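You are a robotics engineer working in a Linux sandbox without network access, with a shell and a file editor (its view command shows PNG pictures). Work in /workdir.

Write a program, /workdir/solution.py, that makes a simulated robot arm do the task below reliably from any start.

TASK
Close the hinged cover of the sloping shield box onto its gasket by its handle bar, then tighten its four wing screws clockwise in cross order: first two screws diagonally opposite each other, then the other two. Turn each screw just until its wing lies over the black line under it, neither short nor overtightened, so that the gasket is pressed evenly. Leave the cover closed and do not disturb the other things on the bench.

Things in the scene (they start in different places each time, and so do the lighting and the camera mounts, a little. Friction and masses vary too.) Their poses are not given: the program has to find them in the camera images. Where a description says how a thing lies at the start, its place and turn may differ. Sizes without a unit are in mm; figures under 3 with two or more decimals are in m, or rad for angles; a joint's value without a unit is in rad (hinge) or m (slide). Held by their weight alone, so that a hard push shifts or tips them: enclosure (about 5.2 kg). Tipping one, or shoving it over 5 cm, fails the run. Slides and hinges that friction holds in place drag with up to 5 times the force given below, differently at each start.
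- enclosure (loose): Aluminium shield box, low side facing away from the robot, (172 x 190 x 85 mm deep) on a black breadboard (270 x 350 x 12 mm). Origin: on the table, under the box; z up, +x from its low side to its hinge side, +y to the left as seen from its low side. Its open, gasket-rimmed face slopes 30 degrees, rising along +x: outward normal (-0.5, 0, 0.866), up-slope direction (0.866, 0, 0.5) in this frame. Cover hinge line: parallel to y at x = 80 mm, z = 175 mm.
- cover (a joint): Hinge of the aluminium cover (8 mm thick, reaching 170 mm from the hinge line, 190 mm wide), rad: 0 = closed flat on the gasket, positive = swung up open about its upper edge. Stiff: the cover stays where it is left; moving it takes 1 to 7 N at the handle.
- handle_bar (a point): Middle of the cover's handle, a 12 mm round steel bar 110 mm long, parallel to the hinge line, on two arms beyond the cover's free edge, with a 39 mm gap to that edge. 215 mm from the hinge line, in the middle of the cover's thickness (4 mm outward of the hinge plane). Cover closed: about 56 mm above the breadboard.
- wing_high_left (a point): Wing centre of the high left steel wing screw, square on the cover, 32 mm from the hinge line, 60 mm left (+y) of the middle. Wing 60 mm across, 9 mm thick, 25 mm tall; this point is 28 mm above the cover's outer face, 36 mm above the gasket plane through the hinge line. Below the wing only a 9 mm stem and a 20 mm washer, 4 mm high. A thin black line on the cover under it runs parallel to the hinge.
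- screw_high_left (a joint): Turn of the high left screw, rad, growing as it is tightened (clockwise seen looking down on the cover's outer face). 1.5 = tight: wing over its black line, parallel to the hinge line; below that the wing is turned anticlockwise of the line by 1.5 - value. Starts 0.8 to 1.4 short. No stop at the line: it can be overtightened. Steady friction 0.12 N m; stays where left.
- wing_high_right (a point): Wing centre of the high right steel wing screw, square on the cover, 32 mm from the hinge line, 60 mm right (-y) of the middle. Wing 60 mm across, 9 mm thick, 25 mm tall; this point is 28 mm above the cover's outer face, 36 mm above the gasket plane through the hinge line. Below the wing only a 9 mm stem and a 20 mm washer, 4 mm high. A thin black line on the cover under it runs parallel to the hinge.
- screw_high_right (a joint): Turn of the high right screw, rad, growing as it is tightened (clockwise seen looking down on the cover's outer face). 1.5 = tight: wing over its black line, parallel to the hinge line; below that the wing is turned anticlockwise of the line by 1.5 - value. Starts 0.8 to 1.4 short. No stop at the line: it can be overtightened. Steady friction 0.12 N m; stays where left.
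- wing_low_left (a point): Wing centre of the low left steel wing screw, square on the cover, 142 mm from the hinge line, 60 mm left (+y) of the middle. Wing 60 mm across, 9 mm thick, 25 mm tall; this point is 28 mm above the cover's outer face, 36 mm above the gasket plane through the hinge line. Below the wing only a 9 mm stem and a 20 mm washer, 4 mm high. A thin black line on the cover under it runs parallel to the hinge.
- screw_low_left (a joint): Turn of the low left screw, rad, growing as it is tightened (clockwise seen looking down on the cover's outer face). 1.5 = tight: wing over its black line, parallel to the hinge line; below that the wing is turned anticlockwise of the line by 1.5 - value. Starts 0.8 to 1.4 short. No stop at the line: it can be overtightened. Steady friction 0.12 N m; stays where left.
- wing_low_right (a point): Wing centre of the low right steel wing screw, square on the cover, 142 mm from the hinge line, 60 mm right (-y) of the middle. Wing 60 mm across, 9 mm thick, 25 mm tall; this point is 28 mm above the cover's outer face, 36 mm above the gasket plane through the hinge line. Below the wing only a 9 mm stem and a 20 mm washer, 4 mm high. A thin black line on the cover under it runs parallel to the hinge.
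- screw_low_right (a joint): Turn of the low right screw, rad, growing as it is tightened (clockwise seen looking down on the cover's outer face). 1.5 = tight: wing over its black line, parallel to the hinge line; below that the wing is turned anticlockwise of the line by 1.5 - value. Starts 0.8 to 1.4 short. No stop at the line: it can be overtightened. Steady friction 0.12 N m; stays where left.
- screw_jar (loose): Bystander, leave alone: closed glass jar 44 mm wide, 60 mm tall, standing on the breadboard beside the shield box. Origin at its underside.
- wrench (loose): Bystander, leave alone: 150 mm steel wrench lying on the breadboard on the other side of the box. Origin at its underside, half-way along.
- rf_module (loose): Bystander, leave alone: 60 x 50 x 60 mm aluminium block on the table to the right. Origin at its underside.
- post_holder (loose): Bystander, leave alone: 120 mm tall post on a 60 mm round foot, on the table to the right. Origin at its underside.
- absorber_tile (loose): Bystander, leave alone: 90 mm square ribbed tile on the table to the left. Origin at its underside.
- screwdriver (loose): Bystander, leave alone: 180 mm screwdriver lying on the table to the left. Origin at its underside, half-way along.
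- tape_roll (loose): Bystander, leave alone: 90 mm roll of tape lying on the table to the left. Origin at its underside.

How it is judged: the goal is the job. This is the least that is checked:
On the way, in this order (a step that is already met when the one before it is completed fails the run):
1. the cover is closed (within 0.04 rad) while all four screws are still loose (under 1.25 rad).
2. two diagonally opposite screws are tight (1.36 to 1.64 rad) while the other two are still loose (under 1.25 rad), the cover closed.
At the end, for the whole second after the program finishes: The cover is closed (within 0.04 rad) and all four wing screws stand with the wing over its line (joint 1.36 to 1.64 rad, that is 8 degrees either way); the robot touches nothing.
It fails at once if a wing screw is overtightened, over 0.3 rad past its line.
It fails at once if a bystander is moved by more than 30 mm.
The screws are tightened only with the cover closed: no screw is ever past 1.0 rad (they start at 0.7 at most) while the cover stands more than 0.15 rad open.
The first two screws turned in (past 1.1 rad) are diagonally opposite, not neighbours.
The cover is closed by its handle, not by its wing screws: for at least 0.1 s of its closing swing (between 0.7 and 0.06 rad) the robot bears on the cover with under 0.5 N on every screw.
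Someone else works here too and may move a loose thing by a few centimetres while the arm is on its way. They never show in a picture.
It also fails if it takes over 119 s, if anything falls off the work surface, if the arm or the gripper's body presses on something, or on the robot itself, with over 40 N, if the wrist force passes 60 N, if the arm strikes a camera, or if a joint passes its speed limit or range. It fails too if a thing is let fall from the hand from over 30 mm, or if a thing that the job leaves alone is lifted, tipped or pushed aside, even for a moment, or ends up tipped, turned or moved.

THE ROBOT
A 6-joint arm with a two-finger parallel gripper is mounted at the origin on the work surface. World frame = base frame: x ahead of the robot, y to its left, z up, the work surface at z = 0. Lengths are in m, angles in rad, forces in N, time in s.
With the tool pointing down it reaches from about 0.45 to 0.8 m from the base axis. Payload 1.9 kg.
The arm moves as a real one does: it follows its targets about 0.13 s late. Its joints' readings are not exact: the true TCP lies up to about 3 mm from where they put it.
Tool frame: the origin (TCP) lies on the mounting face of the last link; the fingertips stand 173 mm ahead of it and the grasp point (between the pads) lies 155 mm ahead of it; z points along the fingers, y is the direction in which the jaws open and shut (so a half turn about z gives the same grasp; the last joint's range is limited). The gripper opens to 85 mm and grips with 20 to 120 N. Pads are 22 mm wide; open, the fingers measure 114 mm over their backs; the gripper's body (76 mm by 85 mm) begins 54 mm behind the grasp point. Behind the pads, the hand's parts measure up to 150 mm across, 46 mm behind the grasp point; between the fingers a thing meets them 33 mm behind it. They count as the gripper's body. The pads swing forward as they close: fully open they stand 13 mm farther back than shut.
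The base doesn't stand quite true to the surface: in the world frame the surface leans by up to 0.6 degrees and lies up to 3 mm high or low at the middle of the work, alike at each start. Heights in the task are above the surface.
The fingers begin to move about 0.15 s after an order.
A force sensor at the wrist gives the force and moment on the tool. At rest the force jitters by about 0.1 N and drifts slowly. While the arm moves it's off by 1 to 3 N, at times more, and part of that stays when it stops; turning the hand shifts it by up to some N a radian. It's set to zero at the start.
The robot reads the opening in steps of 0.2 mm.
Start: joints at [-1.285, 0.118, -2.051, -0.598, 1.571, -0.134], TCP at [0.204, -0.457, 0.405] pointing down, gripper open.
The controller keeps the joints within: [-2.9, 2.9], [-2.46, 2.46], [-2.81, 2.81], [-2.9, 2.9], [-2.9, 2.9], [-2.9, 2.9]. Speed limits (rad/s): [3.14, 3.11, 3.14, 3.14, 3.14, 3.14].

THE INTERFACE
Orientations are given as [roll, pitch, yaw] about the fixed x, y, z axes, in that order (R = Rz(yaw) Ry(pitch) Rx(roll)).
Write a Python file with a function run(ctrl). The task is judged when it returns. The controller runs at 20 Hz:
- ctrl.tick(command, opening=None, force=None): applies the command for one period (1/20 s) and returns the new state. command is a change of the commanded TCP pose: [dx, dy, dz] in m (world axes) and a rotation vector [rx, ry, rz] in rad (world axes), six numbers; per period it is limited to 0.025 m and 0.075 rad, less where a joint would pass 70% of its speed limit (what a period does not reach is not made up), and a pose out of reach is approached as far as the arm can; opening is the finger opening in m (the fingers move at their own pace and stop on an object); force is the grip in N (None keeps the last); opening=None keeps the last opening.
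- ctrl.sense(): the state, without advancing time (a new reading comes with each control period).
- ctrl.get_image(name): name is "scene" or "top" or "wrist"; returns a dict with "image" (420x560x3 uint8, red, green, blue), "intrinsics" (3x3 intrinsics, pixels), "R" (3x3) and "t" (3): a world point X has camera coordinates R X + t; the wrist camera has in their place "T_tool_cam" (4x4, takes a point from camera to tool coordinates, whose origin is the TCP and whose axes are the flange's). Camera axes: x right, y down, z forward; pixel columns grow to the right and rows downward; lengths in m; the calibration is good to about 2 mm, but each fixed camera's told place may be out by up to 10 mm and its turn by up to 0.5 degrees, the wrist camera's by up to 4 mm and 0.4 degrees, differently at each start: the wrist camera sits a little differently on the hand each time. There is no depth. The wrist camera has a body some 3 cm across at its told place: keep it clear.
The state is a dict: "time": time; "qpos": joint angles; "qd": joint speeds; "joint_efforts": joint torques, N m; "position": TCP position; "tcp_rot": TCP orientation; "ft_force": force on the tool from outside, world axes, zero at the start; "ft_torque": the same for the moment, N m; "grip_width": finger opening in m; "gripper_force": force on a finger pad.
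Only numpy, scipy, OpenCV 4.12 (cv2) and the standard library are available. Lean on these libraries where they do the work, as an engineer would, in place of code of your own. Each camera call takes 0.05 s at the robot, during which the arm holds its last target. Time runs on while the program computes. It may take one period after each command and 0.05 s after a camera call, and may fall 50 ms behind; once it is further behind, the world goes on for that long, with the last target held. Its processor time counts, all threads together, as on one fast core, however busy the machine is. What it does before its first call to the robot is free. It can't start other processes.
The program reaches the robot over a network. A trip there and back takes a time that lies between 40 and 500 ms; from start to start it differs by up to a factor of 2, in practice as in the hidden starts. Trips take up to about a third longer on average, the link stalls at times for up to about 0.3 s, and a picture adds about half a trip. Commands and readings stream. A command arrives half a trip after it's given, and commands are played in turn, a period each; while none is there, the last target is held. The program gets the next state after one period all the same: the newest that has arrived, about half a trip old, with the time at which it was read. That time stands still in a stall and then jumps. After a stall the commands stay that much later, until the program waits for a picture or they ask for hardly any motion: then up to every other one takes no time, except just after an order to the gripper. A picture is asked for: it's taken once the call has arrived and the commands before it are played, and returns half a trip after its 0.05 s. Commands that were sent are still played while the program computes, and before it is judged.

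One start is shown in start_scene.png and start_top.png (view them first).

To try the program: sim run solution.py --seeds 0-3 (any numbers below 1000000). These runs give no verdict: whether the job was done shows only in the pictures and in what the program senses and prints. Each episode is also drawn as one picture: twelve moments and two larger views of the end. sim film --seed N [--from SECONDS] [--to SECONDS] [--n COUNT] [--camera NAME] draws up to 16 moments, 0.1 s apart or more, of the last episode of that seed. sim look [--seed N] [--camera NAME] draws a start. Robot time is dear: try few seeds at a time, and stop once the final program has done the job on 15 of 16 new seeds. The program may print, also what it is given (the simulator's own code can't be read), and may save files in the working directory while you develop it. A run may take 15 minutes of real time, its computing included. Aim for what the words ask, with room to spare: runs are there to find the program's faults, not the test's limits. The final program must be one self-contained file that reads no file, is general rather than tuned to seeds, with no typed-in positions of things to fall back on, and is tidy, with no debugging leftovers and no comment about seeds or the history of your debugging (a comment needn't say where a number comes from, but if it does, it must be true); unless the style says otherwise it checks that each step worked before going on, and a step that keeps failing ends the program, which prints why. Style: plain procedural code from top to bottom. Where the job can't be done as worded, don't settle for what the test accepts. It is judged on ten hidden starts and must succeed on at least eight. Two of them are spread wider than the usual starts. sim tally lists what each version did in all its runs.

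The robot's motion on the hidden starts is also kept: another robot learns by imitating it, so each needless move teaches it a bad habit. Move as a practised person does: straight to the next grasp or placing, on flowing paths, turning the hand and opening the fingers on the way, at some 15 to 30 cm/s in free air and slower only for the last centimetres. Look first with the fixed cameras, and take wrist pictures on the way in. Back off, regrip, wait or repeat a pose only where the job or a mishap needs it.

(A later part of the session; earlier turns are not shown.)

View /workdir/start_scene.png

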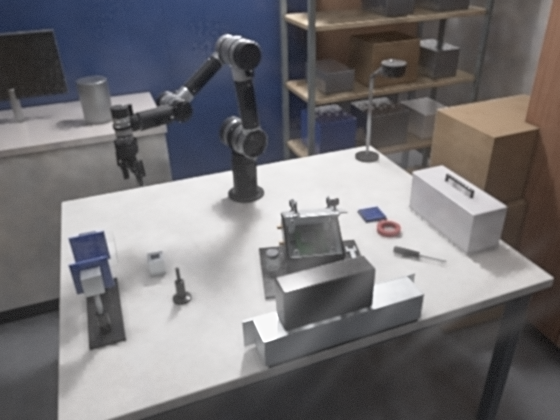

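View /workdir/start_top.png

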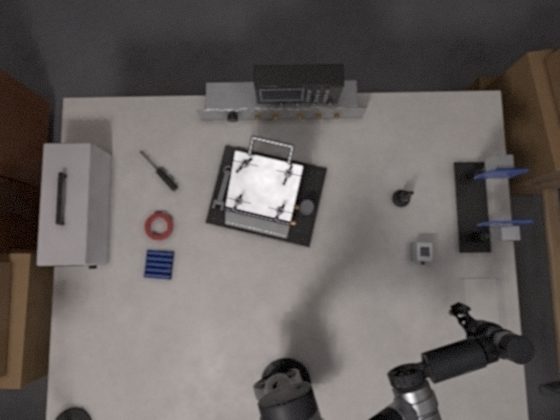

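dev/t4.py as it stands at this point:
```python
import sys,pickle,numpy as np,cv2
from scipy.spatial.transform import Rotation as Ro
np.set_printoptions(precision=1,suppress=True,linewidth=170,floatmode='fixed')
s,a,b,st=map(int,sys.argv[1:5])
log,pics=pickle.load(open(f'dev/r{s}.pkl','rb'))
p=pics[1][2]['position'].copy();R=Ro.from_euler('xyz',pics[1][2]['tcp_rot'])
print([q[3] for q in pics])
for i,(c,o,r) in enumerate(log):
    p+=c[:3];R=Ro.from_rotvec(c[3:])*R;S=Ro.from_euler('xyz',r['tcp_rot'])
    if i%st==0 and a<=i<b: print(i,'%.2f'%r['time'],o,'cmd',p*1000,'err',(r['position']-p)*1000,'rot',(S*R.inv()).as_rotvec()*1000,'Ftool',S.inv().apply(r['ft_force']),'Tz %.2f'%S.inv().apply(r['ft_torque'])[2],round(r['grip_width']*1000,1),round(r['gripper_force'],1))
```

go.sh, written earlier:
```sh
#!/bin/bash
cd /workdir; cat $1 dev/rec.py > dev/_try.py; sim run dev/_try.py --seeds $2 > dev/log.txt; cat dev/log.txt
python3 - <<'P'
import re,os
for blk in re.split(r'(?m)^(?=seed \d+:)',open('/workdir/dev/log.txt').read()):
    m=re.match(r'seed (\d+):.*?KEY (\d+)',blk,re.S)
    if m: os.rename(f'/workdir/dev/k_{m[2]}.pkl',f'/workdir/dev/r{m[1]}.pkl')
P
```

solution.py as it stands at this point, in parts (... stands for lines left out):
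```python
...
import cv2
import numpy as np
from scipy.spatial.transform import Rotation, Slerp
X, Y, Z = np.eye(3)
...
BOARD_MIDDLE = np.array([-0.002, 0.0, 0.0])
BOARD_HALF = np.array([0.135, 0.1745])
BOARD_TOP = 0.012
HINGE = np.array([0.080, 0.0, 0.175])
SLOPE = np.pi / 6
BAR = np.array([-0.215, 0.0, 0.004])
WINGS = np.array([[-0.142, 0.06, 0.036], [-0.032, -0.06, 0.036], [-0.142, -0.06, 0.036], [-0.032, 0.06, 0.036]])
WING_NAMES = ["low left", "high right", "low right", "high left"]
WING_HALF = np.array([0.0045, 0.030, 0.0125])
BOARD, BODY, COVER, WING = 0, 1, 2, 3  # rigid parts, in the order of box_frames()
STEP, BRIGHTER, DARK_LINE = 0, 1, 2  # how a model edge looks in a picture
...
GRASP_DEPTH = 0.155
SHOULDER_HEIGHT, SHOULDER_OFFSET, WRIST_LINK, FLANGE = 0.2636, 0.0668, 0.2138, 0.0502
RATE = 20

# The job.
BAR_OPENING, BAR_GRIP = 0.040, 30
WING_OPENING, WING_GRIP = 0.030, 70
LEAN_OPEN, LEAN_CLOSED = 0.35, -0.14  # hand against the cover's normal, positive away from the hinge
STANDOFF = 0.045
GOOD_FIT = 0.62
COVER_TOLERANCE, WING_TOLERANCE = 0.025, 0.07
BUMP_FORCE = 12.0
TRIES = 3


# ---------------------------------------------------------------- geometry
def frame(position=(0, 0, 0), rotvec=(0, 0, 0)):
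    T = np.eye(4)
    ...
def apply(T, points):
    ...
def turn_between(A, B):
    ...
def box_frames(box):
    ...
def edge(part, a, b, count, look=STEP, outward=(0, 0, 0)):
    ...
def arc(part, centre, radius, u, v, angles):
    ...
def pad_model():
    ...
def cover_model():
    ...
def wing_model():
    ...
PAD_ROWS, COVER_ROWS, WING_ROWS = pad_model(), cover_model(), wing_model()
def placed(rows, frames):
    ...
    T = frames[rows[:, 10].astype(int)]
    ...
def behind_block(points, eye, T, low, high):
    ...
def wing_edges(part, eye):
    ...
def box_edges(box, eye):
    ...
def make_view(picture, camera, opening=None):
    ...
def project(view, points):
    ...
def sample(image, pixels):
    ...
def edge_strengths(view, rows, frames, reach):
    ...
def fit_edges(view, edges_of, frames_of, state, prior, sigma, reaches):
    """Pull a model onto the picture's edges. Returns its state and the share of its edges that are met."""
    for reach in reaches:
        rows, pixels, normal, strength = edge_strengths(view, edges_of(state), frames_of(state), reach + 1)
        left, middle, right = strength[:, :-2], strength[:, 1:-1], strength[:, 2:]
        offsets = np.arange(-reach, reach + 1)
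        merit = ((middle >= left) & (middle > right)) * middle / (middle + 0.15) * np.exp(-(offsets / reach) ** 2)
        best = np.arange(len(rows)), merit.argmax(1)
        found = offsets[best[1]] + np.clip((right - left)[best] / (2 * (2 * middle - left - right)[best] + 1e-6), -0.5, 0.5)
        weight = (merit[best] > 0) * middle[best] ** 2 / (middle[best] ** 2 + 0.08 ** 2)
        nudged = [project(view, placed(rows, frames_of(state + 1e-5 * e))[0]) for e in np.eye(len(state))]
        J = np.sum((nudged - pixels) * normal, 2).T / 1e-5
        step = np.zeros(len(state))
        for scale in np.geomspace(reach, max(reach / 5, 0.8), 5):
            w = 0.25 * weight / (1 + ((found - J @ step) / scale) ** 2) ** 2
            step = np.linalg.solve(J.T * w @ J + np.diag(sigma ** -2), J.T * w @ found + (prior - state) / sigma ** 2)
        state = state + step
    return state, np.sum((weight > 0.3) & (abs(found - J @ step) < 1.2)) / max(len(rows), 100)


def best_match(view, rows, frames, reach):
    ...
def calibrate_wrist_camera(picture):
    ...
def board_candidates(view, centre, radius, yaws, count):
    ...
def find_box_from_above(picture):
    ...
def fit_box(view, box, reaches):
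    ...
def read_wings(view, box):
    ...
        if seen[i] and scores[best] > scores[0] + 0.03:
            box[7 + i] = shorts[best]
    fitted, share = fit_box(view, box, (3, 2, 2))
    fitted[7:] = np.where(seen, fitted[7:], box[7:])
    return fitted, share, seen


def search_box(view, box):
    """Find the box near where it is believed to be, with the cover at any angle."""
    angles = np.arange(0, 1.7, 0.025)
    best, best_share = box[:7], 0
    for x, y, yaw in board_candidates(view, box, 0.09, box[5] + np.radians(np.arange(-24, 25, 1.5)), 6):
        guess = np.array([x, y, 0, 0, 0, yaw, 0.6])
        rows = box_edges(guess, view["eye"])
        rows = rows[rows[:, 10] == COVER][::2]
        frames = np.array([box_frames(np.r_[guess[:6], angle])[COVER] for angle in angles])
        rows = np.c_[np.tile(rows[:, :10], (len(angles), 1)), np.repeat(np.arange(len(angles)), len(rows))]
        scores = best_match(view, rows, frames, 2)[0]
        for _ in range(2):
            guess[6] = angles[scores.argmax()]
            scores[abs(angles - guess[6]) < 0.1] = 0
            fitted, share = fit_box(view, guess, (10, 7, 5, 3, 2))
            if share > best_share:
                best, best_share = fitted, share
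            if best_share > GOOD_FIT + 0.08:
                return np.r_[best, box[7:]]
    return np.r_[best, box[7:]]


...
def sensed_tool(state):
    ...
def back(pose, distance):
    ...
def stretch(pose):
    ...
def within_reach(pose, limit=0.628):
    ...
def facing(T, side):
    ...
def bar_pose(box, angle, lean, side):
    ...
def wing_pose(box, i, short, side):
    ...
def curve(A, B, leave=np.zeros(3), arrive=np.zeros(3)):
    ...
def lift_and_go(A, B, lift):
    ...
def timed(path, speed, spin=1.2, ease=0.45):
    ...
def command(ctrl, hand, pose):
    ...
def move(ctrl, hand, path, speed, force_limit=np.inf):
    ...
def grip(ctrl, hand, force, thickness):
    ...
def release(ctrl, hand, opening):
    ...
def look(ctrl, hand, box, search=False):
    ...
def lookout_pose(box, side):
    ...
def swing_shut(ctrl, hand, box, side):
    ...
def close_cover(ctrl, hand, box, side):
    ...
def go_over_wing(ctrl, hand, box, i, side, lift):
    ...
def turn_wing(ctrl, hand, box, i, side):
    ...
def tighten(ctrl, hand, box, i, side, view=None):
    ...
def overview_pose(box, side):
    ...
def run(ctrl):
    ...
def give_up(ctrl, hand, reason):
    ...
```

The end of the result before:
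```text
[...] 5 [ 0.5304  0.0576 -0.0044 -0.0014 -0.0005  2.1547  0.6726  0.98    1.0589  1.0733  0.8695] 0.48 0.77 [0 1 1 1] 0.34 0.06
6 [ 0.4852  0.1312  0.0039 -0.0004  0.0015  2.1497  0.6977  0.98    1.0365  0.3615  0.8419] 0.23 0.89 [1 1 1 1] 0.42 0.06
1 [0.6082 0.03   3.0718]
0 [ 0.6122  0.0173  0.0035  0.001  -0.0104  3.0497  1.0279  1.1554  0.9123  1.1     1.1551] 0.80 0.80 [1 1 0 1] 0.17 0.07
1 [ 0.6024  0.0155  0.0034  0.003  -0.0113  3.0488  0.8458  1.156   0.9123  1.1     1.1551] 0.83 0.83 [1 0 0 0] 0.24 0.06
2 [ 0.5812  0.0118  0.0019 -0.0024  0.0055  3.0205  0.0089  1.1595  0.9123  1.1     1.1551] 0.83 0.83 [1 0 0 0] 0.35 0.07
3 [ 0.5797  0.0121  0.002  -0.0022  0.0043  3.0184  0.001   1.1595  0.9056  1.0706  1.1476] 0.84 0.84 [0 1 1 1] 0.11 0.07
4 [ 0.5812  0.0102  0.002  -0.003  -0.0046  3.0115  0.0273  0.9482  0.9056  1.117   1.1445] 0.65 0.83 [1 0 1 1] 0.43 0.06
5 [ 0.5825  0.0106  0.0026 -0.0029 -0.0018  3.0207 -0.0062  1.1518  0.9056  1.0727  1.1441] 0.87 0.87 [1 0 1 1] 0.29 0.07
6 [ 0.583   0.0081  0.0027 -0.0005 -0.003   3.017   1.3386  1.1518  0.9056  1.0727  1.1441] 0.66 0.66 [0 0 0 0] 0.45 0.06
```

```bash
cd /workdir; python3 - <<'E'
s=open('solution.py').read()
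s=s.replace("GOOD_FIT = 0.62","GOOD_FIT = 0.68").replace("GOOD_FIT + 0.08","GOOD_FIT + 0.03").replace("max(len(rows), 100)","max(len(rows), 120)")
s=s.replace('''def search_box(view, box):
    """Find the box near where it is believed to be, with the cover at any angle."""
    angles = np.arange(0, 1.7, 0.025)
''','''def search_box(view, box):
    """Find the box within some centimetres of where it is believed to be. An open cover may be at any angle."""
    angles = np.arange(0, 1.7 if box[6] > COVER_TOLERANCE else 0.3, 0.025)
''').replace("guess = np.array([x, y, 0, 0, 0, yaw, 0.6])","guess = np.array([x, y, 0, 0, 0, yaw, box[6]])")
open('solution.py','w').write(s)
E
dev/go.sh solution.py 0-2
```

```text
seed 0: ran (39.17 s, 0.42 s of it while the program computed)
  peaks (forces smoothed over 0.04 s; joint_speed as a share of its limit): {'wrist_N': 25.08, 'joint_speed': 0.41}
  printed:
      top [0.536 0.057 2.164]
      look 4.0 [ 0.5336  0.0627  0.0047 -0.003   0.0019  2.1564  1.2528  1.0212  1.0565  1.0847  0.8415] 0.86 [1 1 1 1] [-0.5 -0.5  1.3]
      look 5.42 [ 0.5338  0.0625  0.0049 -0.0018 -0.0001  2.1579  1.2553  1.0054  1.0548  1.0877  0.8635] 0.87 [0 1 1 1] [0.4 0.3 1.3]
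      seat 10.0 6.9
      look 14.88 [ 0.5303  0.0581  0.0051 -0.0109  0.0065  2.1588 -0.0061  0.9569  1.0429  1.0709  0.8499] 0.88 [1 0 1 1] [0.3 0.8 0.2]
      look 20.49 [ 0.5285  0.0601  0.0041 -0.0063  0.002   2.1473 -0.0462  0.      1.0304  1.0709  0.9041] 0.89 [0 1 0 0] [-0.1 -0.4  0.6]
      look 26.45 [ 0.5298  0.0585  0.0057 -0.0075  0.0058  2.15   -0.0029  0.0292  0.0165  1.0754  0.842 ] 0.84 [0 1 1 1] [-0.3  1.8  0.6]
      look 32.36 [ 0.5279  0.0592  0.0032 -0.0036  0.0102  2.1476  0.0039  0.0292  0.0165  0.0363  0.8594] 0.82 [0 1 1 1] [0.5 0.8 0.1]
      look 37.67 [ 0.5318  0.0578  0.004  -0.013  -0.0021  2.1438 -0.0106  0.0266  0.0177  0.0157  0.006 ] 0.85 [1 1 1 1] [-0.   0.9  0.4]
    Done: cover at -0.011 rad, wings [0.027 0.018 0.016 0.006] rad short of their lines.
    KEY 05196555
seed 1: ran (37.81 s, 0.47 s of it while the program computed)
  peaks (forces smoothed over 0.04 s; joint_speed as a share of its limit): {'wrist_N': 43.02, 'joint_speed': 0.43}
  printed:
      top [0.608 0.03  3.072]
      look 4.28 [ 0.6124  0.0173  0.0037  0.0027 -0.0098  3.0523  1.0305  1.1538  0.9044  1.1     1.1464] 0.83 [1 1 0 1] [-0.7 -0.4  1.7]
      look 5.93 [ 0.6115  0.017   0.0042  0.0034 -0.0084  3.0532  1.031   1.1571  0.9108  1.1     1.1571] 0.83 [1 1 0 0] [ 0.1 -0.2  1. ]
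      seat 3.8 1.7
      look 13.57 [ 0.6097  0.0173  0.002  -0.0003  0.0033  3.0504  0.0061  1.1548  0.9108  1.0683  1.1009] 0.86 [1 0 1 0] [ 0.2 -0.7 -0.1]
      look 19.46 [ 0.6124  0.0137  0.0021 -0.0025 -0.0014  3.0494 -0.0052  1.1513  0.9007  0.011   1.1448] 0.88 [1 1 1 1] [ 0.5  1.3 -0.1]
      look 25.38 [ 0.6116  0.0179  0.0012 -0.0012  0.0051  3.0532  0.0071  1.1558  0.9007  0.0355  0.    ] 0.83 [1 0 0 0] [ 0.2 -0.8  0.8]
      look 31.12 [ 0.6117  0.0162  0.0015 -0.0011  0.0026  3.056   0.0015  0.      0.9071  0.0151  0.0117] 0.85 [0 1 1 1] [ 0.2 -0.7 -0.2]
      look 36.33 [ 0.6146  0.0143  0.0034 -0.0036 -0.0144  3.0477 -0.0134  0.0165  0.0111  0.0073  0.0213] 0.83 [1 1 1 1] [-0.3  0.7  0.9]
    Done: cover at -0.013 rad, wings [0.016 0.011 0.007 0.021] rad short of their lines.
    KEY 31125948
seed 2: ran (41.78 s, 0.43 s of it while the program computed)
  peaks (forces smoothed over 0.04 s; joint_speed as a share of its limit): {'wrist_N': 27.37, 'joint_speed': 0.4}
  printed:
      top [ 0.588 -0.07   2.234]
      look 4.28 [ 0.5831 -0.0669  0.0042 -0.0077 -0.0027  2.2168  1.1703  1.3376  1.2975  1.2364  0.9854] 0.86 [1 1 1 1] [-0.4 -0.3  1.5]
      look 5.95 [ 0.5839 -0.0669  0.0045 -0.0082 -0.0083  2.2178  1.1654  1.3351  1.2936  1.2359  0.9943] 0.88 [0 1 1 1] [0.4 0.3 1.6]
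      seat 4.0 2.2
      look 14.41 [ 0.5786 -0.0687  0.0042 -0.0086  0.002   2.2221 -0.0018  1.364   1.3075  1.2296  0.9618] 0.83 [1 1 1 1] [0.6 0.5 0.5]
      look 21.23 [ 0.5753 -0.0656  0.0045 -0.0025  0.0036  2.2037  0.0024  0.      1.2888  1.2296  0.9579] 0.78 [0 1 0 1] [ 0.  -0.6  0.4]
      look 27.85 [ 0.5716 -0.0667  0.0031 -0.0009  0.0063  2.2074  0.0023  0.0315  0.0068  1.2426  0.96  ] 0.82 [1 1 1 1] [0.5 1.4 1.8]
      look 34.28 [ 0.572  -0.0684  0.0023 -0.0031  0.0055  2.2027  0.0077  0.0315  0.0119  0.0266  0.9723] 0.84 [0 1 1 1] [0.4 0.8 0.6]
      look 40.27 [ 0.5763 -0.0722  0.003  -0.0182 -0.0061  2.2021 -0.0121  0.0278  0.004   0.009   0.0116] 0.84 [1 1 1 1] [0.1 0.8 0.8]
    Done: cover at -0.012 rad, wings [0.028 0.004 0.009 0.012] rad short of their lines.
    KEY 09828487
seed 0 drawn, picture: /workdir/pics/film_20_0.png
seed 1 drawn, picture: /workdir/pics/film_20_1.png
seed 2 drawn, picture: /workdir/pics/film_20_2.png
3 run
```

View /workdir/pics/film_20_2.png

```bash
cd /workdir; python3 dev/t4.py 1 85 330 3 | cut -c1-170; python3 dev/t4.py 2 85 480 4 | awk '{$4="";$5="";$6="";$7="";print}' | sed 's/rot \[[^]]*\]//'
```

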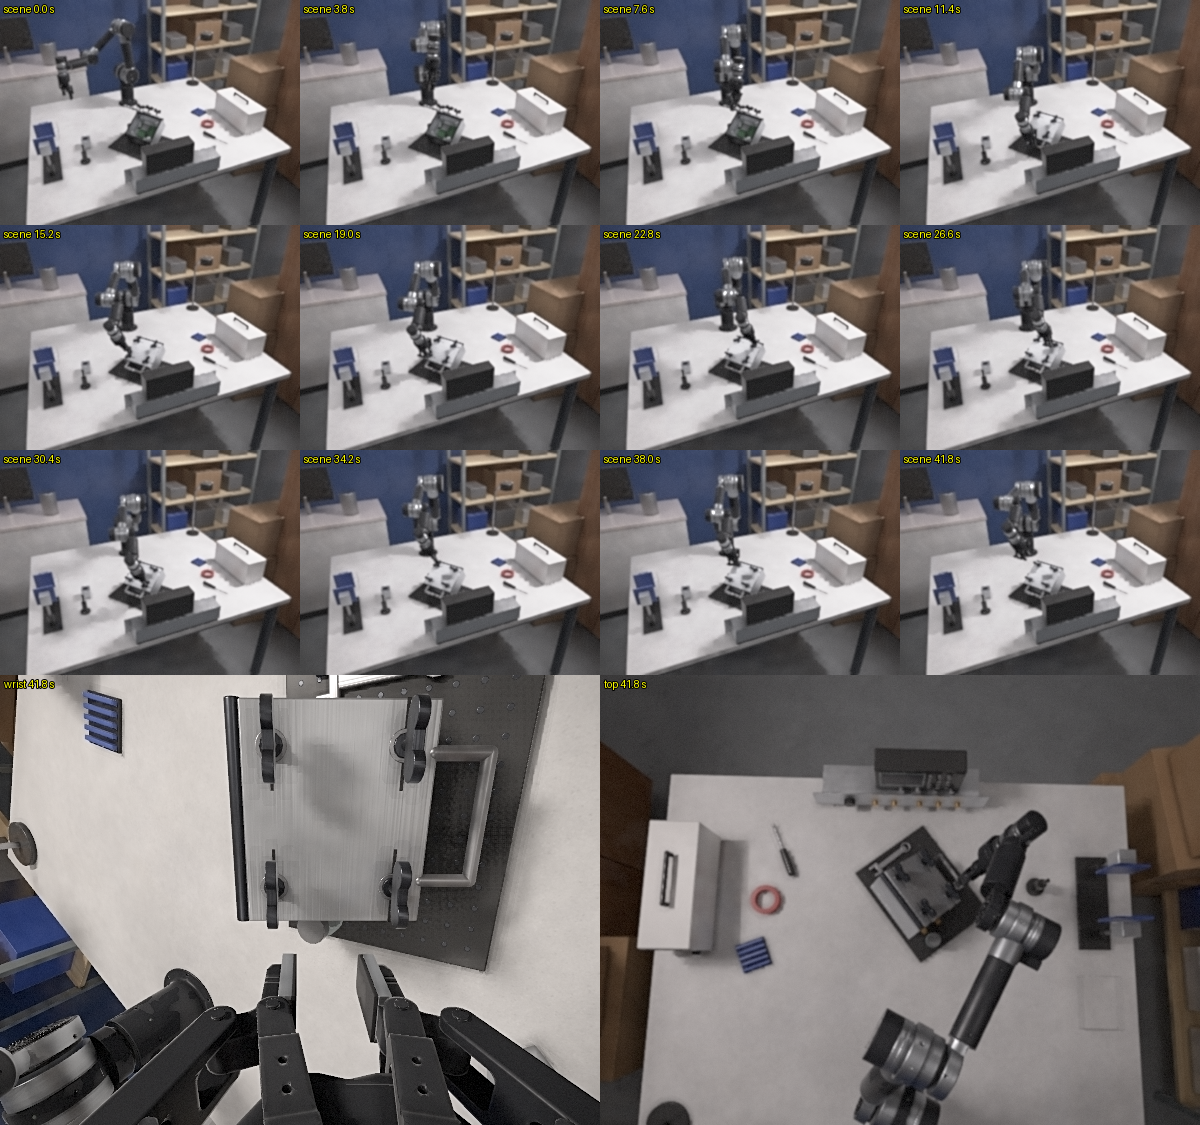

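```text
[0, 0, 59, 81, 223, 331, 439, 545, 640]
87 6.32 0.04 cmd [684.0   9.0 473.0] err [-2.4  0.4 15.4] rot [-1.5 -0.3 -0.5] Ftool [ 0.5  1.8 -0.4] Tz 0.03 39.9 0.0
90 6.49 0.04 cmd [686.3   8.6 458.5] err [-4.6  0.7 29.2] rot [-1.8 -2.0 -0.8] Ftool [ 0.7  1.3 -0.4] Tz 0.02 39.9 0.0
93 6.63 0.04 cmd [688.1   8.4 447.4] err [-5.3  0.9 33.7] rot [-1.8 -2.1 -0.6] Ftool [ 0.6  1.2 -0.9] Tz 0.02 39.9 0.0
96 6.78 0.04 cmd [688.7   8.3 443.9] err [-3.7  0.5 23.2] rot [-1.4  0.2 -0.3] Ftool [ 0.1  2.2 -0.2] Tz 0.02 39.9 0.0
99 6.94 0.0 cmd [688.7   8.3 443.8] err [-1.3 -0.0  8.6] rot [-1.1  2.0 -0.4] Ftool [ 0.1  1.7 -0.4] Tz 0.02 39.9 0.0
102 7.08 0.0 cmd [688.7   8.3 443.8] err [-0.3 -0.1  2.2] rot [-1.0  2.3 -0.3] Ftool [ 0.6  1.6 -0.3] Tz 0.01 39.9 0.0
105 7.21 0.0 cmd [688.7   8.3 443.8] err [-0.0 -0.2  0.9] rot [-1.2  0.3 -0.4] Ftool [ 0.7  1.8 -0.3] Tz 0.02 39.9 0.0
108 7.38 0.0 cmd [688.7   8.3 443.8] err [-0.0 -0.1  0.9] rot [-1.2 -0.4 -0.3] Ftool [ 0.6  1.7 -0.4] Tz 0.02 21.7 0.0
111 7.53 0.0 cmd [688.7   8.3 443.8] err [-0.1 -0.1  0.5] rot [-1.1  0.1 -0.3] Ftool [ 0.8  3.5 -1.7] Tz 0.07 10.7 31.3
114 7.69 0.0 cmd [690.7   8.2 442.6] err [-2.1  0.0  1.7] rot [-1.8 -7.3 -0.4] Ftool [ 0.8  3.5 -1.7] Tz 0.06 10.7 31.3
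117 7.83 0.0 cmd [698.6   7.5 437.0] err [-10.0   0.7   7.3] rot [ -4.3 -35.5  -0.5] Ftool [ 0.7  3.4 -1.7] Tz 0.06 10.7 31.3
120 7.99 0.0 cmd [710.3   6.5 424.7] err [-21.5   1.6  19.2] rot [ -7.3 -69.2  -0.6] Ftool [ 0.6 -1.1 -4.6] Tz 0.05 10.7 31.5
123 8.12 0.0 cmd [724.2   5.3 407.9] err [-32.9   2.6  34.5] rot [ -10.4 -104.1   -0.8] Ftool [ 0.7  0.3 -3.8] Tz 0.05 10.7 31.4
126 8.29 0.0 cmd [737.0   4.3 389.7] err [-36.2   2.8  45.3] rot [ -11.8 -117.6   -0.9] Ftool [ 1.0  4.2 -3.9] Tz 0.05 10.7 31.4
129 8.44 0.0 cmd [748.1   3.4 370.6] err [-35.0   2.7  50.9] rot [ -12.6 -125.9   -1.1] Ftool [ 1.7  3.7 -3.4] Tz 0.06 10.7 31.5
132 8.58 0.0 cmd [757.5   2.6 351.0] err [-31.6   2.3  54.4] rot [ -13.2 -129.6   -0.7] Ftool [ 1.8  4.2 -3.8] Tz 0.06 10.7 31.5
135 8.73 0.0 cmd [765.2   2.0 330.9] err [-26.7   1.8  56.0] rot [ -13.4 -129.5   -0.8] Ftool [ 3.5  4.9 -3.6] Tz 0.06 10.7 31.3
138 8.89 0.0 cmd [771.1   1.6 310.4] err [-21.2   1.2  56.1] rot [ -13.4 -126.7   -0.9] Ftool [ 5.0  6.6 -3.1] Tz 0.04 10.7 31.1
141 9.03 0.0 cmd [775.2   1.3 289.9] err [-17.1   0.7  58.9] rot [ -13.8 -131.4   -0.7] Ftool [ 4.4  5.9 -3.2] Tz 0.05 10.7 31.0
144 9.18 0.0 cmd [777.5   1.2 269.3] err [-11.7   0.2  58.0] rot [ -13.8 -128.4   -0.8] Ftool [ 5.1  8.0 -3.9] Tz 0.05 10.7 30.8
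147 9.34 0.0 cmd [778.1   1.2 249.7] err [-6.4 -0.5 55.9] rot [ -13.5 -123.5   -0.9] Ftool [ 6.0  9.2 -4.0] Tz 0.05 10.7 30.8
150 9.48 0.0 cmd [777.5   1.3 234.7] err [-2.3 -1.0 51.4] rot [ -12.7 -114.0   -0.8] Ftool [ 5.2 11.1 -3.5] Tz 0.04 10.7 30.5
153 9.63 0.0 cmd [776.8   1.4 227.3] err [ 0.3 -1.3 38.3] rot [-10.3 -84.8  -0.6] Ftool [ 7.5 13.8 -4.2] Tz 0.04 10.7 30.4
156 9.74 0.0 cmd [776.7   1.5 225.7] err [ 0.9 -1.4 25.8] rot [ -7.9 -56.5  -0.8] Ftool [ 7.0 16.0 -5.0] Tz 0.03 10.7 30.4
159 9.93 0.0 cmd [776.6   1.5 225.5] err [ 0.2 -1.4  7.5] rot [ -4.2 -14.2  -0.8] Ftool [ 6.9 19.0 -5.0] Tz 0.03 10.7 30.4
162 10.05 0.0 cmd [776.3   1.5 224.9] err [-0.1 -1.4  1.8] rot [-3.0  0.2 -0.7] Ftool [ 6.3 19.9 -6.4] Tz 0.03 10.7 30.4
165 10.24 0.0 cmd [776.0   1.5 224.4] err [ 0.0 -1.4  0.2] rot [-2.6  5.5 -0.8] Ftool [ 6.9 20.1 -6.2] Tz 0.04 10.7 30.4
168 10.38 0.0 cmd [775.7   1.6 223.9] err [ 0.3 -1.5  0.7] rot [-2.6  5.4 -0.6] Ftool [ 6.9 20.0 -6.0] Tz 0.03 10.7 30.4
171 10.53 0.0 cmd [775.4   1.6 223.4] err [ 0.6 -1.5  1.3] rot [-2.6  5.4 -0.7] Ftool [ 6.9 20.2 -5.9] Tz 0.04 10.7 30.4
174 10.68 0.0 cmd [775.1   1.6 222.8] err [ 0.8 -1.5  1.4] rot [-2.5  6.1 -0.7] Ftool [ 6.8 14.9 -5.5] Tz 0.02 10.7 30.2
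177 10.84 0.0 cmd [774.8   1.6 222.3] err [ 0.9 -1.5  1.4] rot [-2.5  6.0 -0.7] Ftool [  7.0  23.8 -13.2] Tz 0.02 10.7 31.2
180 10.99 0.03 cmd [774.8   1.6 222.3] err [ 0.8 -1.5  1.4] rot [-2.6  5.1 -0.7] Ftool [  7.4  34.9 -22.3] Tz 0.04 10.7 32.5
183 11.13 0.03 cmd [774.8   1.6 222.3] err [ 0.7 -1.5  1.4] rot [-2.7  4.2 -0.7] Ftool [  7.3  35.0 -23.0] Tz 0.05 10.7 32.5
186 11.28 0.03 cmd [774.8   1.6 222.3] err [ 0.6 -1.5  1.5] rot [-2.7  3.4 -0.7] Ftool [  7.4  35.0 -23.7] Tz 0.03 10.7 32.5
189 11.43 0.03 cmd [775.2   1.6 223.4] err [-0.1 -1.2 -1.2] rot [-0.4  3.4 -1.1] Ftool [1.0 0.2 0.9] Tz 0.00 29.7 0.0
192 11.59 0.03 cmd [779.9   1.1 235.6] err [ -5.0  -0.7 -14.1] rot [-0.4  3.0 -1.0] Ftool [0.5 0.3 0.4] Tz -0.01 30.0 0.0
195 11.72 0.03 cmd [790.1   0.3 262.4] err [-15.3   0.1 -41.2] rot [-2.0  3.0 -4.4] Ftool [0.7 0.2 0.6] Tz 0.00 30.0 0.0
198 11.83 0.03 cmd [790.1   8.2 281.1] err [-15.2  -7.8 -59.8] rot [ -71.4   -1.1 -158.0] Ftool [0.7 0.1 0.9] Tz -0.01 30.0 0.0
201 11.98 0.03 cmd [786.7  17.1 291.4] err [ -8.0 -17.0 -57.8] rot [-143.6   -5.3 -317.8] Ftool [ 1.6 -0.1  1.1] Tz -0.00 30.0 0.0
204 12.18 0.03 cmd [782.8  26.5 299.7] err [  7.3 -26.4 -31.4] rot [-195.4  -15.3 -432.4] Ftool [ 0.7  0.4 -0.9] Tz -0.00 30.0 0.0
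207 12.33 0.03 cmd [778.5  36.2 306.9] err [ 11.3 -29.0 -25.4] rot [-204.0  -12.6 -451.3] Ftool [ 1.2 -1.1  0.4] Tz -0.01 30.0 0.0
210 12.48 0.03 cmd [773.9  46.4 313.4] err [ 12.3 -29.9 -23.8] rot [-205.6   -8.7 -452.9] Ftool [-0.1  0.0  0.6] Tz -0.01 30.0 0.0
213 12.62 0.03 cmd [769.6  55.8 318.7] err [ 13.2 -30.9 -21.3] rot [-205.8   -9.5 -453.5] Ftool [ 0.4 -1.3 -0.1] Tz -0.02 30.0 0.0
216 12.78 0.03 cmd [767.6  60.1 321.0] err [ 10.7 -25.0 -16.0] rot [-158.9   -6.9 -349.8] Ftool [ 0.7 -0.8 -0.1] Tz -0.03 30.0 0.0
219 12.90 0.03 cmd [767.4  60.5 321.2] err [  7.2 -16.9 -10.8] rot [-101.5   -3.8 -222.9] Ftool [ 1.5 -3.0 -0.2] Tz -0.04 30.0 0.0
222 13.08 0.03 cmd [767.4  60.5 321.2] err [ 2.4 -6.0 -4.5] rot [-29.5  -0.5 -63.6] Ftool [ 0.2 -2.9  0.8] Tz -0.05 30.0 0.0
225 13.78 0.03 cmd [767.4  60.7 319.5] err [ 0.1 -0.3  2.0] rot [ 0.9 -5.4  2.1] Ftool [ 1.3 -2.6  0.7] Tz -0.05 30.0 0.0
228 13.93 0.03 cmd [766.5  61.7 310.6] err [ 1.0 -1.2 11.0] rot [  8.6 -26.9  11.8] Ftool [ 1.2 -2.6  0.8] Tz -0.04 30.0 0.0
231 14.09 0.03 cmd [763.7  62.9 296.8] err [ 3.7 -2.4 25.0] rot [ 17.8 -51.7  23.2] Ftool [ 1.2 -2.6  0.7] Tz -0.05 30.0 0.0
234 14.18 0.03 cmd [759.2  63.9 283.8] err [ 7.8 -3.1 38.5] rot [ 22.6 -64.5  29.0] Ftool [ 1.4 -2.4 -0.5] Tz -0.05 30.0 0.0
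237 14.39 0.03 cmd [755.6  64.3 276.2] err [10.3 -1.9 32.5] rot [ 13.6 -39.8  13.5] Ftool [ 1.0 -2.1 -0.6] Tz -0.04 30.0 0.0
240 14.53 0.03 cmd [754.8  64.4 274.9] err [ 7.0 -1.0 16.0] rot [ 5.4 -9.0  5.6] Ftool [ 0.9 -2.8  0.9] Tz -0.05 30.0 0.0
243 14.66 0.0 cmd [754.8  64.4 274.9] err [ 3.2 -0.3  3.0] rot [2.3 5.8 1.7] Ftool [ 1.6 -2.5  0.9] Tz -0.05 30.0 0.0
246 14.84 0.0 cmd [754.8  64.4 274.9] err [ 0.1  0.1 -2.0] rot [0.4 6.0 0.5] Ftool [ 1.1 -2.5  0.7] Tz -0.05 30.0 0.0
249 14.95 0.0 cmd [754.8  64.4 274.9] err [ 0.0  0.0 -0.6] rot [-0.0  1.8  0.4] Ftool [ 1.0 -2.2  0.7] Tz -0.04 30.0 0.0
252 15.14 0.0 cmd [754.8  64.4 274.9] err [ 0.0 -0.2  0.3] rot [-1.6 -0.1  0.8] Ftool [-7.3 14.9 -5.0] Tz 0.09 8.3 35.5
255 15.28 0.0 cmd [754.8  64.4 274.9] err [-0.1 -0.0  0.6] rot [-0.0 -0.6  7.1] Ftool [-1.2  2.9 -0.4] Tz 0.08 7.7 71.5
258 15.38 0.0 cmd [754.8  64.4 274.9] err [-0.1 -0.0  0.6] rot [35.9 -3.7 69.8] Ftool [-1.3  2.7 -0.6] Tz 0.09 7.7 71.5
261 15.53 0.0 cmd [754.8  64.4 274.9] err [-0.1 -0.0  0.5] rot [114.5 -10.5 207.4] Ftool [-1.5  2.5 -0.5] Tz 0.08 7.7 71.4
264 15.73 0.0 cmd [754.8  64.4 274.9] err [-0.1 -0.0  0.6] rot [193.5 -17.4 345.7] Ftool [-2.1  4.3  0.8] Tz -0.38 7.7 71.3
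267 15.86 0.0 cmd [754.8  64.4 274.9] err [-0.1 -0.1  0.6] rot [246.0 -21.9 437.7] Ftool [-2.6  7.7  0.5] Tz -0.39 7.7 71.3
270 16.04 0.0 cmd [754.8  64.4 274.9] err [-0.1 -0.1  0.5] rot [240.0 -21.3 427.6] Ftool [-1.6 14.8  0.5] Tz -0.41 7.7 71.4
273 16.19 0.0 cmd [754.8  64.4 274.9] err [-0.1 -0.2  0.6] rot [238.0 -21.3 424.2] Ftool [ 1.3 16.6 -1.8] Tz -0.41 7.7 71.6
276 16.33 0.0 cmd [754.8  64.4 274.9] err [-0.1 -0.2  0.7] rot [207.1 -18.7 370.2] Ftool [ 4.7 16.3 -2.5] Tz -0.39 7.7 71.7
279 16.45 0.0 cmd [754.8  64.4 274.9] err [-0.1 -0.2  0.7] rot [148.1 -13.5 267.0] Ftool [ 6.4 21.9 -2.4] Tz -0.39 7.7 71.8
282 16.64 0.0 cmd [754.8  64.4 274.9] err [-0.1 -0.1  0.9] rot [46.8 -5.0 89.5] Ftool [ 9.4 16.8 -4.5] Tz -0.37 7.7 72.1
285 16.73 0.0 cmd [754.8  64.4 274.9] err [-0.1 -0.2  0.9] rot [17.5 -2.5 38.2] Ftool [10.1 19.6 -4.5] Tz -0.35 7.7 72.2
288 16.93 0.03 cmd [754.8  64.4 274.9] err [-0.1 -0.1  0.9] rot [-1.3 -0.9  5.4] Ftool [11.4 19.9 -2.3] Tz -0.35 7.7 71.8
291 17.07 0.03 cmd [754.8  64.4 274.9] err [-0.1 -0.2  0.9] rot [-2.5 -0.7  3.2] Ftool [11.7 20.1 -2.2] Tz -0.35 7.7 71.8
294 17.23 0.03 cmd [754.8  64.4 274.9] err [-0.1 -0.2  0.9] rot [-2.7 -0.7  2.9] Ftool [11.6 20.2 -2.3] Tz -0.37 7.7 71.8
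297 17.37 0.03 cmd [754.8  64.4 274.9] err [-0.1  0.1  0.9] rot [-1.2 -0.8  0.7] Ftool [ 0.9 -0.6  1.2] Tz -0.02 18.5 0.0
300 17.52 0.03 cmd [756.6  64.3 278.0] err [-1.8  0.4 -2.2] rot [-1.1 -0.9  0.6] Ftool [ 0.5 -0.4  0.8] Tz -0.00 30.0 0.0
303 17.68 0.03 cmd [766.3  63.4 295.0] err [-11.5   1.2 -19.2] rot [-1.1 -0.9  0.6] Ftool [ 0.4 -0.1  0.8] Tz -0.01 30.0 0.0
306 17.84 0.03 cmd [760.8  48.3 316.5] err [ -5.8  16.3 -39.9] rot [ -71.6    4.3 -123.1] Ftool [ 0.1 -0.2  0.6] Tz -0.01 30.0 0.0
309 17.97 0.03 cmd [745.7  30.0 329.2] err [ 11.7  34.6 -47.4] rot [-160.7   13.7 -279.0] Ftool [ 0.3 -0.4  1.4] Tz -0.01 30.0 0.0
312 18.13 0.03 cmd [729.3  11.8 339.8] err [ 36.8  51.9 -37.9] rot [-232.7   17.9 -407.4] Ftool [-1.2 -1.0 -0.0] Tz -0.01 30.0 0.0
315 18.27 0.03 cmd [712.3  -6.3 349.2] err [ 47.3  57.1 -33.6] rot [-252.5   23.5 -440.7] Ftool [-0.5 -1.1 -0.0] Tz -0.01 30.0 0.0
318 18.44 0.03 cmd [694.9 -24.3 358.0] err [ 47.6  54.5 -27.0] rot [-245.1   24.3 -428.1] Ftool [-0.2 -0.6 -0.3] Tz -0.02 30.0 0.0
321 18.57 0.03 cmd [679.1 -40.4 365.3] err [ 48.9  54.3 -24.5] rot [-245.2   23.8 -429.0] Ftool [ 0.4 -0.6  0.9] Tz -0.04 30.0 0.0
324 18.74 0.03 cmd [671.8 -47.7 368.5] err [ 37.4  41.4 -17.4] rot [-182.3   18.1 -319.3] Ftool [ 0.6 -0.7  0.2] Tz -0.04 30.0 0.0
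327 18.88 0.03 cmd [671.2 -48.4 368.7] err [21.8 25.0 -9.5] rot [-102.2   10.6 -179.9] Ftool [ 0.6 -1.2 -0.3] Tz -0.05 30.0 0.0
[0, 0, 52,     590, 696]
88 6.92 0.04     err [-4.3 8.7 27.0]  Ftool [ 0.0 -1.2 -1.0] Tz 0.00 39.9 0.0
92 7.07 0.0     err [-2.3 4.3 14.1]  Ftool [ 0.2 -1.8 -0.2] Tz 0.00 39.9 0.0
96 7.33 0.0     err [-0.0 0.1 0.8]  Ftool [ 0.0 -1.8 -0.1] Tz -0.01 39.9 0.0
100 7.53 0.0     err [ 0.0 -0.0 0.7]  Ftool [ 0.4 -1.7 -0.3] Tz -0.00 24.2 0.0
104 7.70 0.0     err [-0.2 0.2 0.5]  Ftool [ 0.6 -2.4 -0.1] Tz -0.06 10.7 31.0
108 7.90 0.0     460.0] err [-4.4 5.8 3.5]  Ftool [ 0.3 -2.2 -0.0] Tz -0.05 10.7 31.0
112 8.10 0.0     448.8] err [-17.9 23.6 14.8]  Ftool [ 0.4 -2.0 -0.1] Tz -0.06 10.7 31.0
116 8.31 0.0     429.3] err [-32.6 42.8 33.4]  Ftool [ 2.3 -0.9 -3.2] Tz -0.05 10.7 31.3
120 8.51 0.0     406.6] err [-35.5 47.0 49.8]  Ftool [ 0.8 -1.9 -3.0] Tz -0.04 10.7 31.3
124 8.71 0.0     382.3] err [-29.7 39.2 59.0]  Ftool [ 0.1 -4.5 -0.8] Tz -0.04 10.7 31.2
128 8.89 0.0     356.8] err [-25.6 33.7 64.8]  Ftool [ 0.4 -3.9 -3.1] Tz -0.04 10.7 31.3
132 9.12 0.0     330.4] err [-19.5 25.7 64.6]  Ftool [-0.8 -4.0 -3.4] Tz -0.02 10.7 31.1
136 9.32 0.0     303.5] err [-14.6 19.0 65.4]  Ftool [-1.5 -7.6 -2.9] Tz -0.00 10.7 30.9
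140 9.52 0.0     276.5] err [-10.4 13.3 67.3]  Ftool [-4.0 -8.7 -2.3] Tz -0.01 10.7 30.7
144 9.62 0.0     250.3] err [-8.3 10.3 80.0]  Ftool [-3.9 -8.9 -2.4] Tz -0.01 10.7 30.6
148 9.93 0.0     232.2] err [-2.0 1.7 56.5]  Ftool [ -6.4 -12.1 -2.8] Tz -0.00 10.7 30.3
152 10.07 0.0     226.8] err [-0.5 -0.2 48.5]  Ftool [ -6.5 -12.8 -5.2] Tz -0.03 10.7 30.3
156 10.28 0.0     226.4] err [ 0.2 -1.2 22.0]  Ftool [ -7.4 -15.3 -4.8] Tz -0.03 10.7 30.2
160 10.52 0.0     225.7] err [-0.1 -0.6 3.8]  Ftool [ -6.3 -15.6 -5.0] Tz -0.04 10.7 30.1
164 10.72 0.0     225.0] err [-0.1 -0.7 0.8]  Ftool [ -6.7 -15.7 -6.2] Tz -0.05 10.7 30.2
168 10.86 0.0     224.3] err [ 0.2 -1.0 1.5]  Ftool [ -7.4 -16.1 -6.4] Tz -0.05 10.7 30.2
172 11.10 0.0     223.6] err [ 0.4 -1.3 2.1]  Ftool [ -7.3 -16.1 -6.4] Tz -0.04 10.7 30.2
176 11.26 0.0     223.1] err [ 0.6 -1.6 2.7]  Ftool [ -8.3 -17.0 -8.9] Tz -0.04 10.7 30.4
180 11.52 0.03     223.1] err [ 0.7 -1.5 2.7]  Ftool [ -8.2 -18.3 -11.5] Tz -0.06 10.7 30.7
184 11.65 0.03     223.1] err [ 0.7 -1.5 2.7]  Ftool [ -8.7 -19.9 -13.8] Tz -0.06 10.7 31.0
188 11.93 0.03     223.1] err [ 0.7 -1.6 2.4]  Ftool [ 0.3 -1.0 -0.3] Tz -0.01 16.5 0.0
192 12.12 0.03     230.3] err [-1.5 0.9 -7.0]  Ftool [ 0.4 -0.9 0.5] Tz -0.01 30.0 0.0
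196 12.28 0.03     263.0] err [ -9.0 11.1 -40.2]  Ftool [ 0.3 -1.0 0.2] Tz -0.01 30.0 0.0
200 12.50 0.03     282.6] err [ 0.6 18.9 -60.0]  Ftool [ 0.3 -0.9 0.3] Tz -0.00 30.0 0.0
204 12.72 0.03     292.7] err [ 15.6 21.3 -56.4]  Ftool [ 0.8 -0.8 0.3] Tz -0.00 30.0 0.0
208 12.89 0.03     300.6] err [ 30.2 15.8 -33.8]  Ftool [ 0.8 -1.7 0.2] Tz -0.00 30.0 0.0
212 13.12 0.03     307.2] err [ 30.4 10.4 -19.8]  Ftool [ 0.8 -1.2 -0.2] Tz 0.00 30.0 0.0
216 13.30 0.03     313.2] err [ 30.0 8.0 -17.5]  Ftool [ 1.2 -2.1 0.6] Tz -0.02 30.0 0.0
220 13.53 0.03     316.8] err [ 24.5 4.7 -12.8]  Ftool [ 1.2 -0.9 0.6] Tz -0.02 30.0 0.0
224 13.64 0.03     317.3] err [19.4 3.2 -9.3]  Ftool [ 0.6 -1.1 -0.5] Tz -0.02 30.0 0.0
228 14.46 0.03     317.2] err [0.4 0.2 0.5]  Ftool [ 1.3 -1.1 0.4] Tz -0.02 30.0 0.0
232 14.70 0.03     311.9] err [ 2.2 -1.9 5.9]  Ftool [ 1.2 -1.0 0.3] Tz -0.02 30.0 0.0
236 14.89 0.03     297.1] err [ 7.8 -7.5 20.7]  Ftool [ 1.3 -1.0 0.4] Tz -0.02 30.0 0.0
240 15.08 0.03     282.3] err [ 11.8 -13.0 32.9]  Ftool [ 1.6 -1.5 0.4] Tz -0.02 30.0 0.0
244 15.29 0.03     277.1] err [ 9.5 -13.2 28.3]  Ftool [ 1.5 -1.4 -0.0] Tz -0.03 30.0 0.0
248 15.49 0.0     277.0] err [ 3.1 -8.2 12.4]  Ftool [ 1.5 -1.6 0.2] Tz -0.02 30.0 0.0
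252 15.69 0.0     277.0] err [-0.1 -2.2 1.8]  Ftool [ 1.4 -1.2 0.5] Tz -0.02 30.0 0.0
256 15.89 0.0     277.0] err [-0.0 -0.5 0.7]  Ftool [ 1.5 -1.1 0.3] Tz -0.03 29.5 0.0
260 16.07 0.0     277.0] err [ 0.2 -0.0 0.9]  Ftool [ 2.7 -6.7 -3.7] Tz 0.04 7.7 71.9
264 16.27 0.0     277.0] err [0.2 0.0 0.9]  Ftool [ 0.6 -5.1 -0.9] Tz 0.06 7.7 71.7
268 16.48 0.0     277.0] err [ 0.2 -0.0 0.9]  Ftool [ 0.7 -5.0 -0.8] Tz 0.06 7.7 71.7
272 16.70 0.0     277.0] err [ 0.2 -0.0 0.9]  Ftool [ 0.5 -5.6 -0.8] Tz -0.43 7.7 71.8
276 16.79 0.0     277.0] err [ 0.2 -0.0 0.9]  Ftool [-0.7 -3.6 -0.3] Tz -0.44 7.7 71.7
280 17.08 0.0     277.0] err [0.2 0.1 0.8]  Ftool [1.2 5.4 2.3] Tz -0.47 7.7 71.3
284 17.26 0.0     277.0] err [0.2 0.1 0.8]  Ftool [1.0 5.7 2.7] Tz -0.46 7.7 71.3
288 17.48 0.0     277.0] err [0.1 0.2 0.5]  Ftool [-0.1 6.3 3.4] Tz -0.46 7.7 71.2
292 17.65 0.0     277.0] err [-0.0 0.2 0.3]  Ftool [-0.5 6.4 3.3] Tz -0.47 7.7 71.1
296 17.82 0.0     277.0] err [-0.2 0.2 0.1]  Ftool [-0.2 8.0 4.3] Tz -0.46 7.7 71.0
300 18.02 0.0     277.0] err [-0.3 0.2 -0.1]  Ftool [-1.2 9.1 4.7] Tz -0.46 7.7 70.9
304 18.30 0.03     277.0] err [-0.3 0.2 -0.1]  Ftool [-0.1 9.1 5.2] Tz -0.46 7.7 70.9
308 18.42 0.03     277.0] err [-0.3 0.2 -0.2]  Ftool [-0.2 9.3 5.3] Tz -0.46 7.7 70.9
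312 18.68 0.03     277.0] err [-0.4 0.3 -0.2]  Ftool [0.3 8.5 7.7] Tz -0.12 9.2 6.4
316 18.88 0.03     278.0] err [-0.7 0.8 -1.1]  Ftool [ 0.6 -1.4 0.3] Tz -0.01 30.0 0.0
320 18.97 0.03     296.6] err [ -7.2 9.1 -19.6]  Ftool [ 0.5 -1.5 0.5] Tz -0.01 30.0 0.0
324 19.29 0.03     320.4] err [-18.3 -6.4 -43.3]  Ftool [ 0.4 -1.4 0.5] Tz -0.01 30.0 0.0
328 19.48 0.03     333.6] err [-25.5 -31.8 -54.9]  Ftool [ 0.2 -0.9 1.2] Tz -0.01 30.0 0.0
332 19.70 0.03     344.6] err [-24.0 -63.0 -42.6]  Ftool [ 0.2 -1.3 0.2] Tz 0.01 30.0 0.0
336 19.88 0.03     354.4] err [-22.2 -79.1 -33.8]  Ftool [-0.2 -2.3 0.6] Tz -0.00 30.0 0.0
340 20.09 0.03     363.5] err [-20.3 -79.7 -29.1]  Ftool [ 1.1 -1.6 0.6] Tz -0.01 30.0 0.0
344 20.26 0.03     err [-18.5 -76.3 -25.6]  Ftool [ 1.3 -1.1 0.4] Tz -0.01 30.0 0.0
348 20.49 0.03     err [-10.9 -47.6 -14.7]  Ftool [ 1.7 -1.4 0.8] Tz -0.02 30.0 0.0
352 21.26 0.03     err [ 0.0 -0.8 0.5]  Ftool [ 1.4 -1.3 0.6] Tz -0.02 30.0 0.0
356 21.43 0.03     err [ 2.6 -2.7 5.4]  Ftool [ 1.1 -1.1 0.5] Tz -0.02 30.0 0.0
360 21.66 0.03     err [ 9.2 -9.0 19.4]  Ftool [ 1.1 -1.2 0.3] Tz -0.02 30.0 0.0
364 21.88 0.03     err [ 14.2 -14.6 33.1]  Ftool [ 0.5 -1.2 -0.9] Tz -0.01 30.0 0.0
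368 22.06 0.03     err [ 11.0 -12.4 27.4]  Ftool [ 0.7 -0.7 -0.4] Tz -0.02 30.0 0.0
372 22.27 0.0     err [ 4.2 -5.1 12.0]  Ftool [ 0.8 -1.6 0.1] Tz -0.01 30.0 0.0
376 22.42 0.0     err [ 0.9 -1.3 3.4]  Ftool [ 0.8 -1.6 0.3] Tz -0.01 30.0 0.0
380 22.62 0.0     err [ 0.2 -0.1 0.9]  Ftool [ 0.7 -1.5 0.3] Tz -0.01 30.0 0.0
384 22.86 0.0     err [ 0.0 -0.2 1.0]  Ftool [ 0.4 -10.9 -1.2] Tz 0.17 7.8 71.2
388 23.07 0.0     err [-0.0 -0.2 1.0]  Ftool [-0.7 -7.8 -3.7] Tz 0.17 7.8 71.6
392 23.23 0.0     err [-0.0 -0.2 0.9]  Ftool [-0.7 -7.8 -3.8] Tz 0.17 7.8 71.7
396 23.48 0.0     err [-0.0 -0.2 1.0]  Ftool [-1.5 -7.4 -3.7] Tz -0.33 7.8 71.6
400 23.68 0.0     err [ 0.1 -0.1 1.1]  Ftool [-3.3 2.9 3.1] Tz -0.38 7.8 70.6
404 23.88 0.0     err [ 0.2 -0.1 1.0]  Ftool [-2.6 10.8 7.6] Tz -0.41 7.8 70.2
408 24.02 0.0     err [ 0.1 -0.1 0.8]  Ftool [-1.9 11.6 7.8] Tz -0.41 7.8 70.1
412 24.24 0.0     err [-0.1 -0.0 0.4]  Ftool [-0.3 12.2 8.7] Tz -0.43 7.8 70.0
416 24.48 0.0     err [-0.3 -0.0 0.0]  Ftool [ 1.1 13.1 10.2] Tz -0.42 7.8 69.8
420 24.66 0.0     err [-0.4 -0.0 -0.2]  Ftool [ 2.1 14.1 11.3] Tz -0.41 7.8 69.7
424 24.87 0.03     err [-0.4 -0.0 -0.3]  Ftool [ 2.5 13.8 11.4] Tz -0.40 7.8 69.7
428 25.05 0.03     err [-0.4 -0.0 -0.3]  Ftool [ 2.6 14.1 11.5] Tz -0.40 7.8 69.7
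432 25.29 0.03     err [-0.4 -0.0 -0.3]  Ftool [ 2.7 14.1 11.6] Tz -0.39 7.8 69.7
436 25.47 0.03     err [-0.4 0.0 0.0]  Ftool [-0.1 -1.1 0.7] Tz -0.00 26.0 0.0
440 25.67 0.03     err [-2.7 3.1 -6.6]  Ftool [ 0.1 -1.3 -0.0] Tz -0.00 30.0 0.0
444 25.86 0.03     err [-14.8 19.4 -27.8]  Ftool [ 0.1 -1.1 0.1] Tz -0.00 30.0 0.0
448 26.06 0.03     355.4] err [-26.4 36.5 -21.6]  Ftool [ 0.2 -1.3 0.6] Tz -0.00 30.0 0.0
452 26.27 0.03     347.3] err [-33.3 49.1 0.4]  Ftool [-0.5 -1.5 1.9] Tz -0.01 30.0 0.0
456 26.37 0.03     337.7] err [-38.2 57.0 21.5]  Ftool [ 0.4 -1.5 0.5] Tz 0.00 30.0 0.0
460 26.67 0.03     327.1] err [-29.3 44.8 30.6]  Ftool [ 1.3 -1.1 -0.2] Tz -0.02 30.0 0.0
464 26.89 0.03     317.9] err [-27.6 42.6 32.5]  Ftool [ 0.7 -1.0 0.5] Tz -0.00 30.0 0.0
468 27.06 0.03     315.8] err [-20.5 33.2 26.9]  Ftool [ 1.7 -1.4 0.8] Tz -0.02 30.0 0.0
472 27.27 0.03     315.8] err [-9.1 17.7 15.4]  Ftool [ 1.0 -0.9 1.3] Tz -0.02 30.0 0.0
476 28.05 0.03     312.8] err [ 1.4 -0.8 3.9]  Ftool [ 0.9 -1.3 0.6] Tz -0.01 30.0 0.0
```

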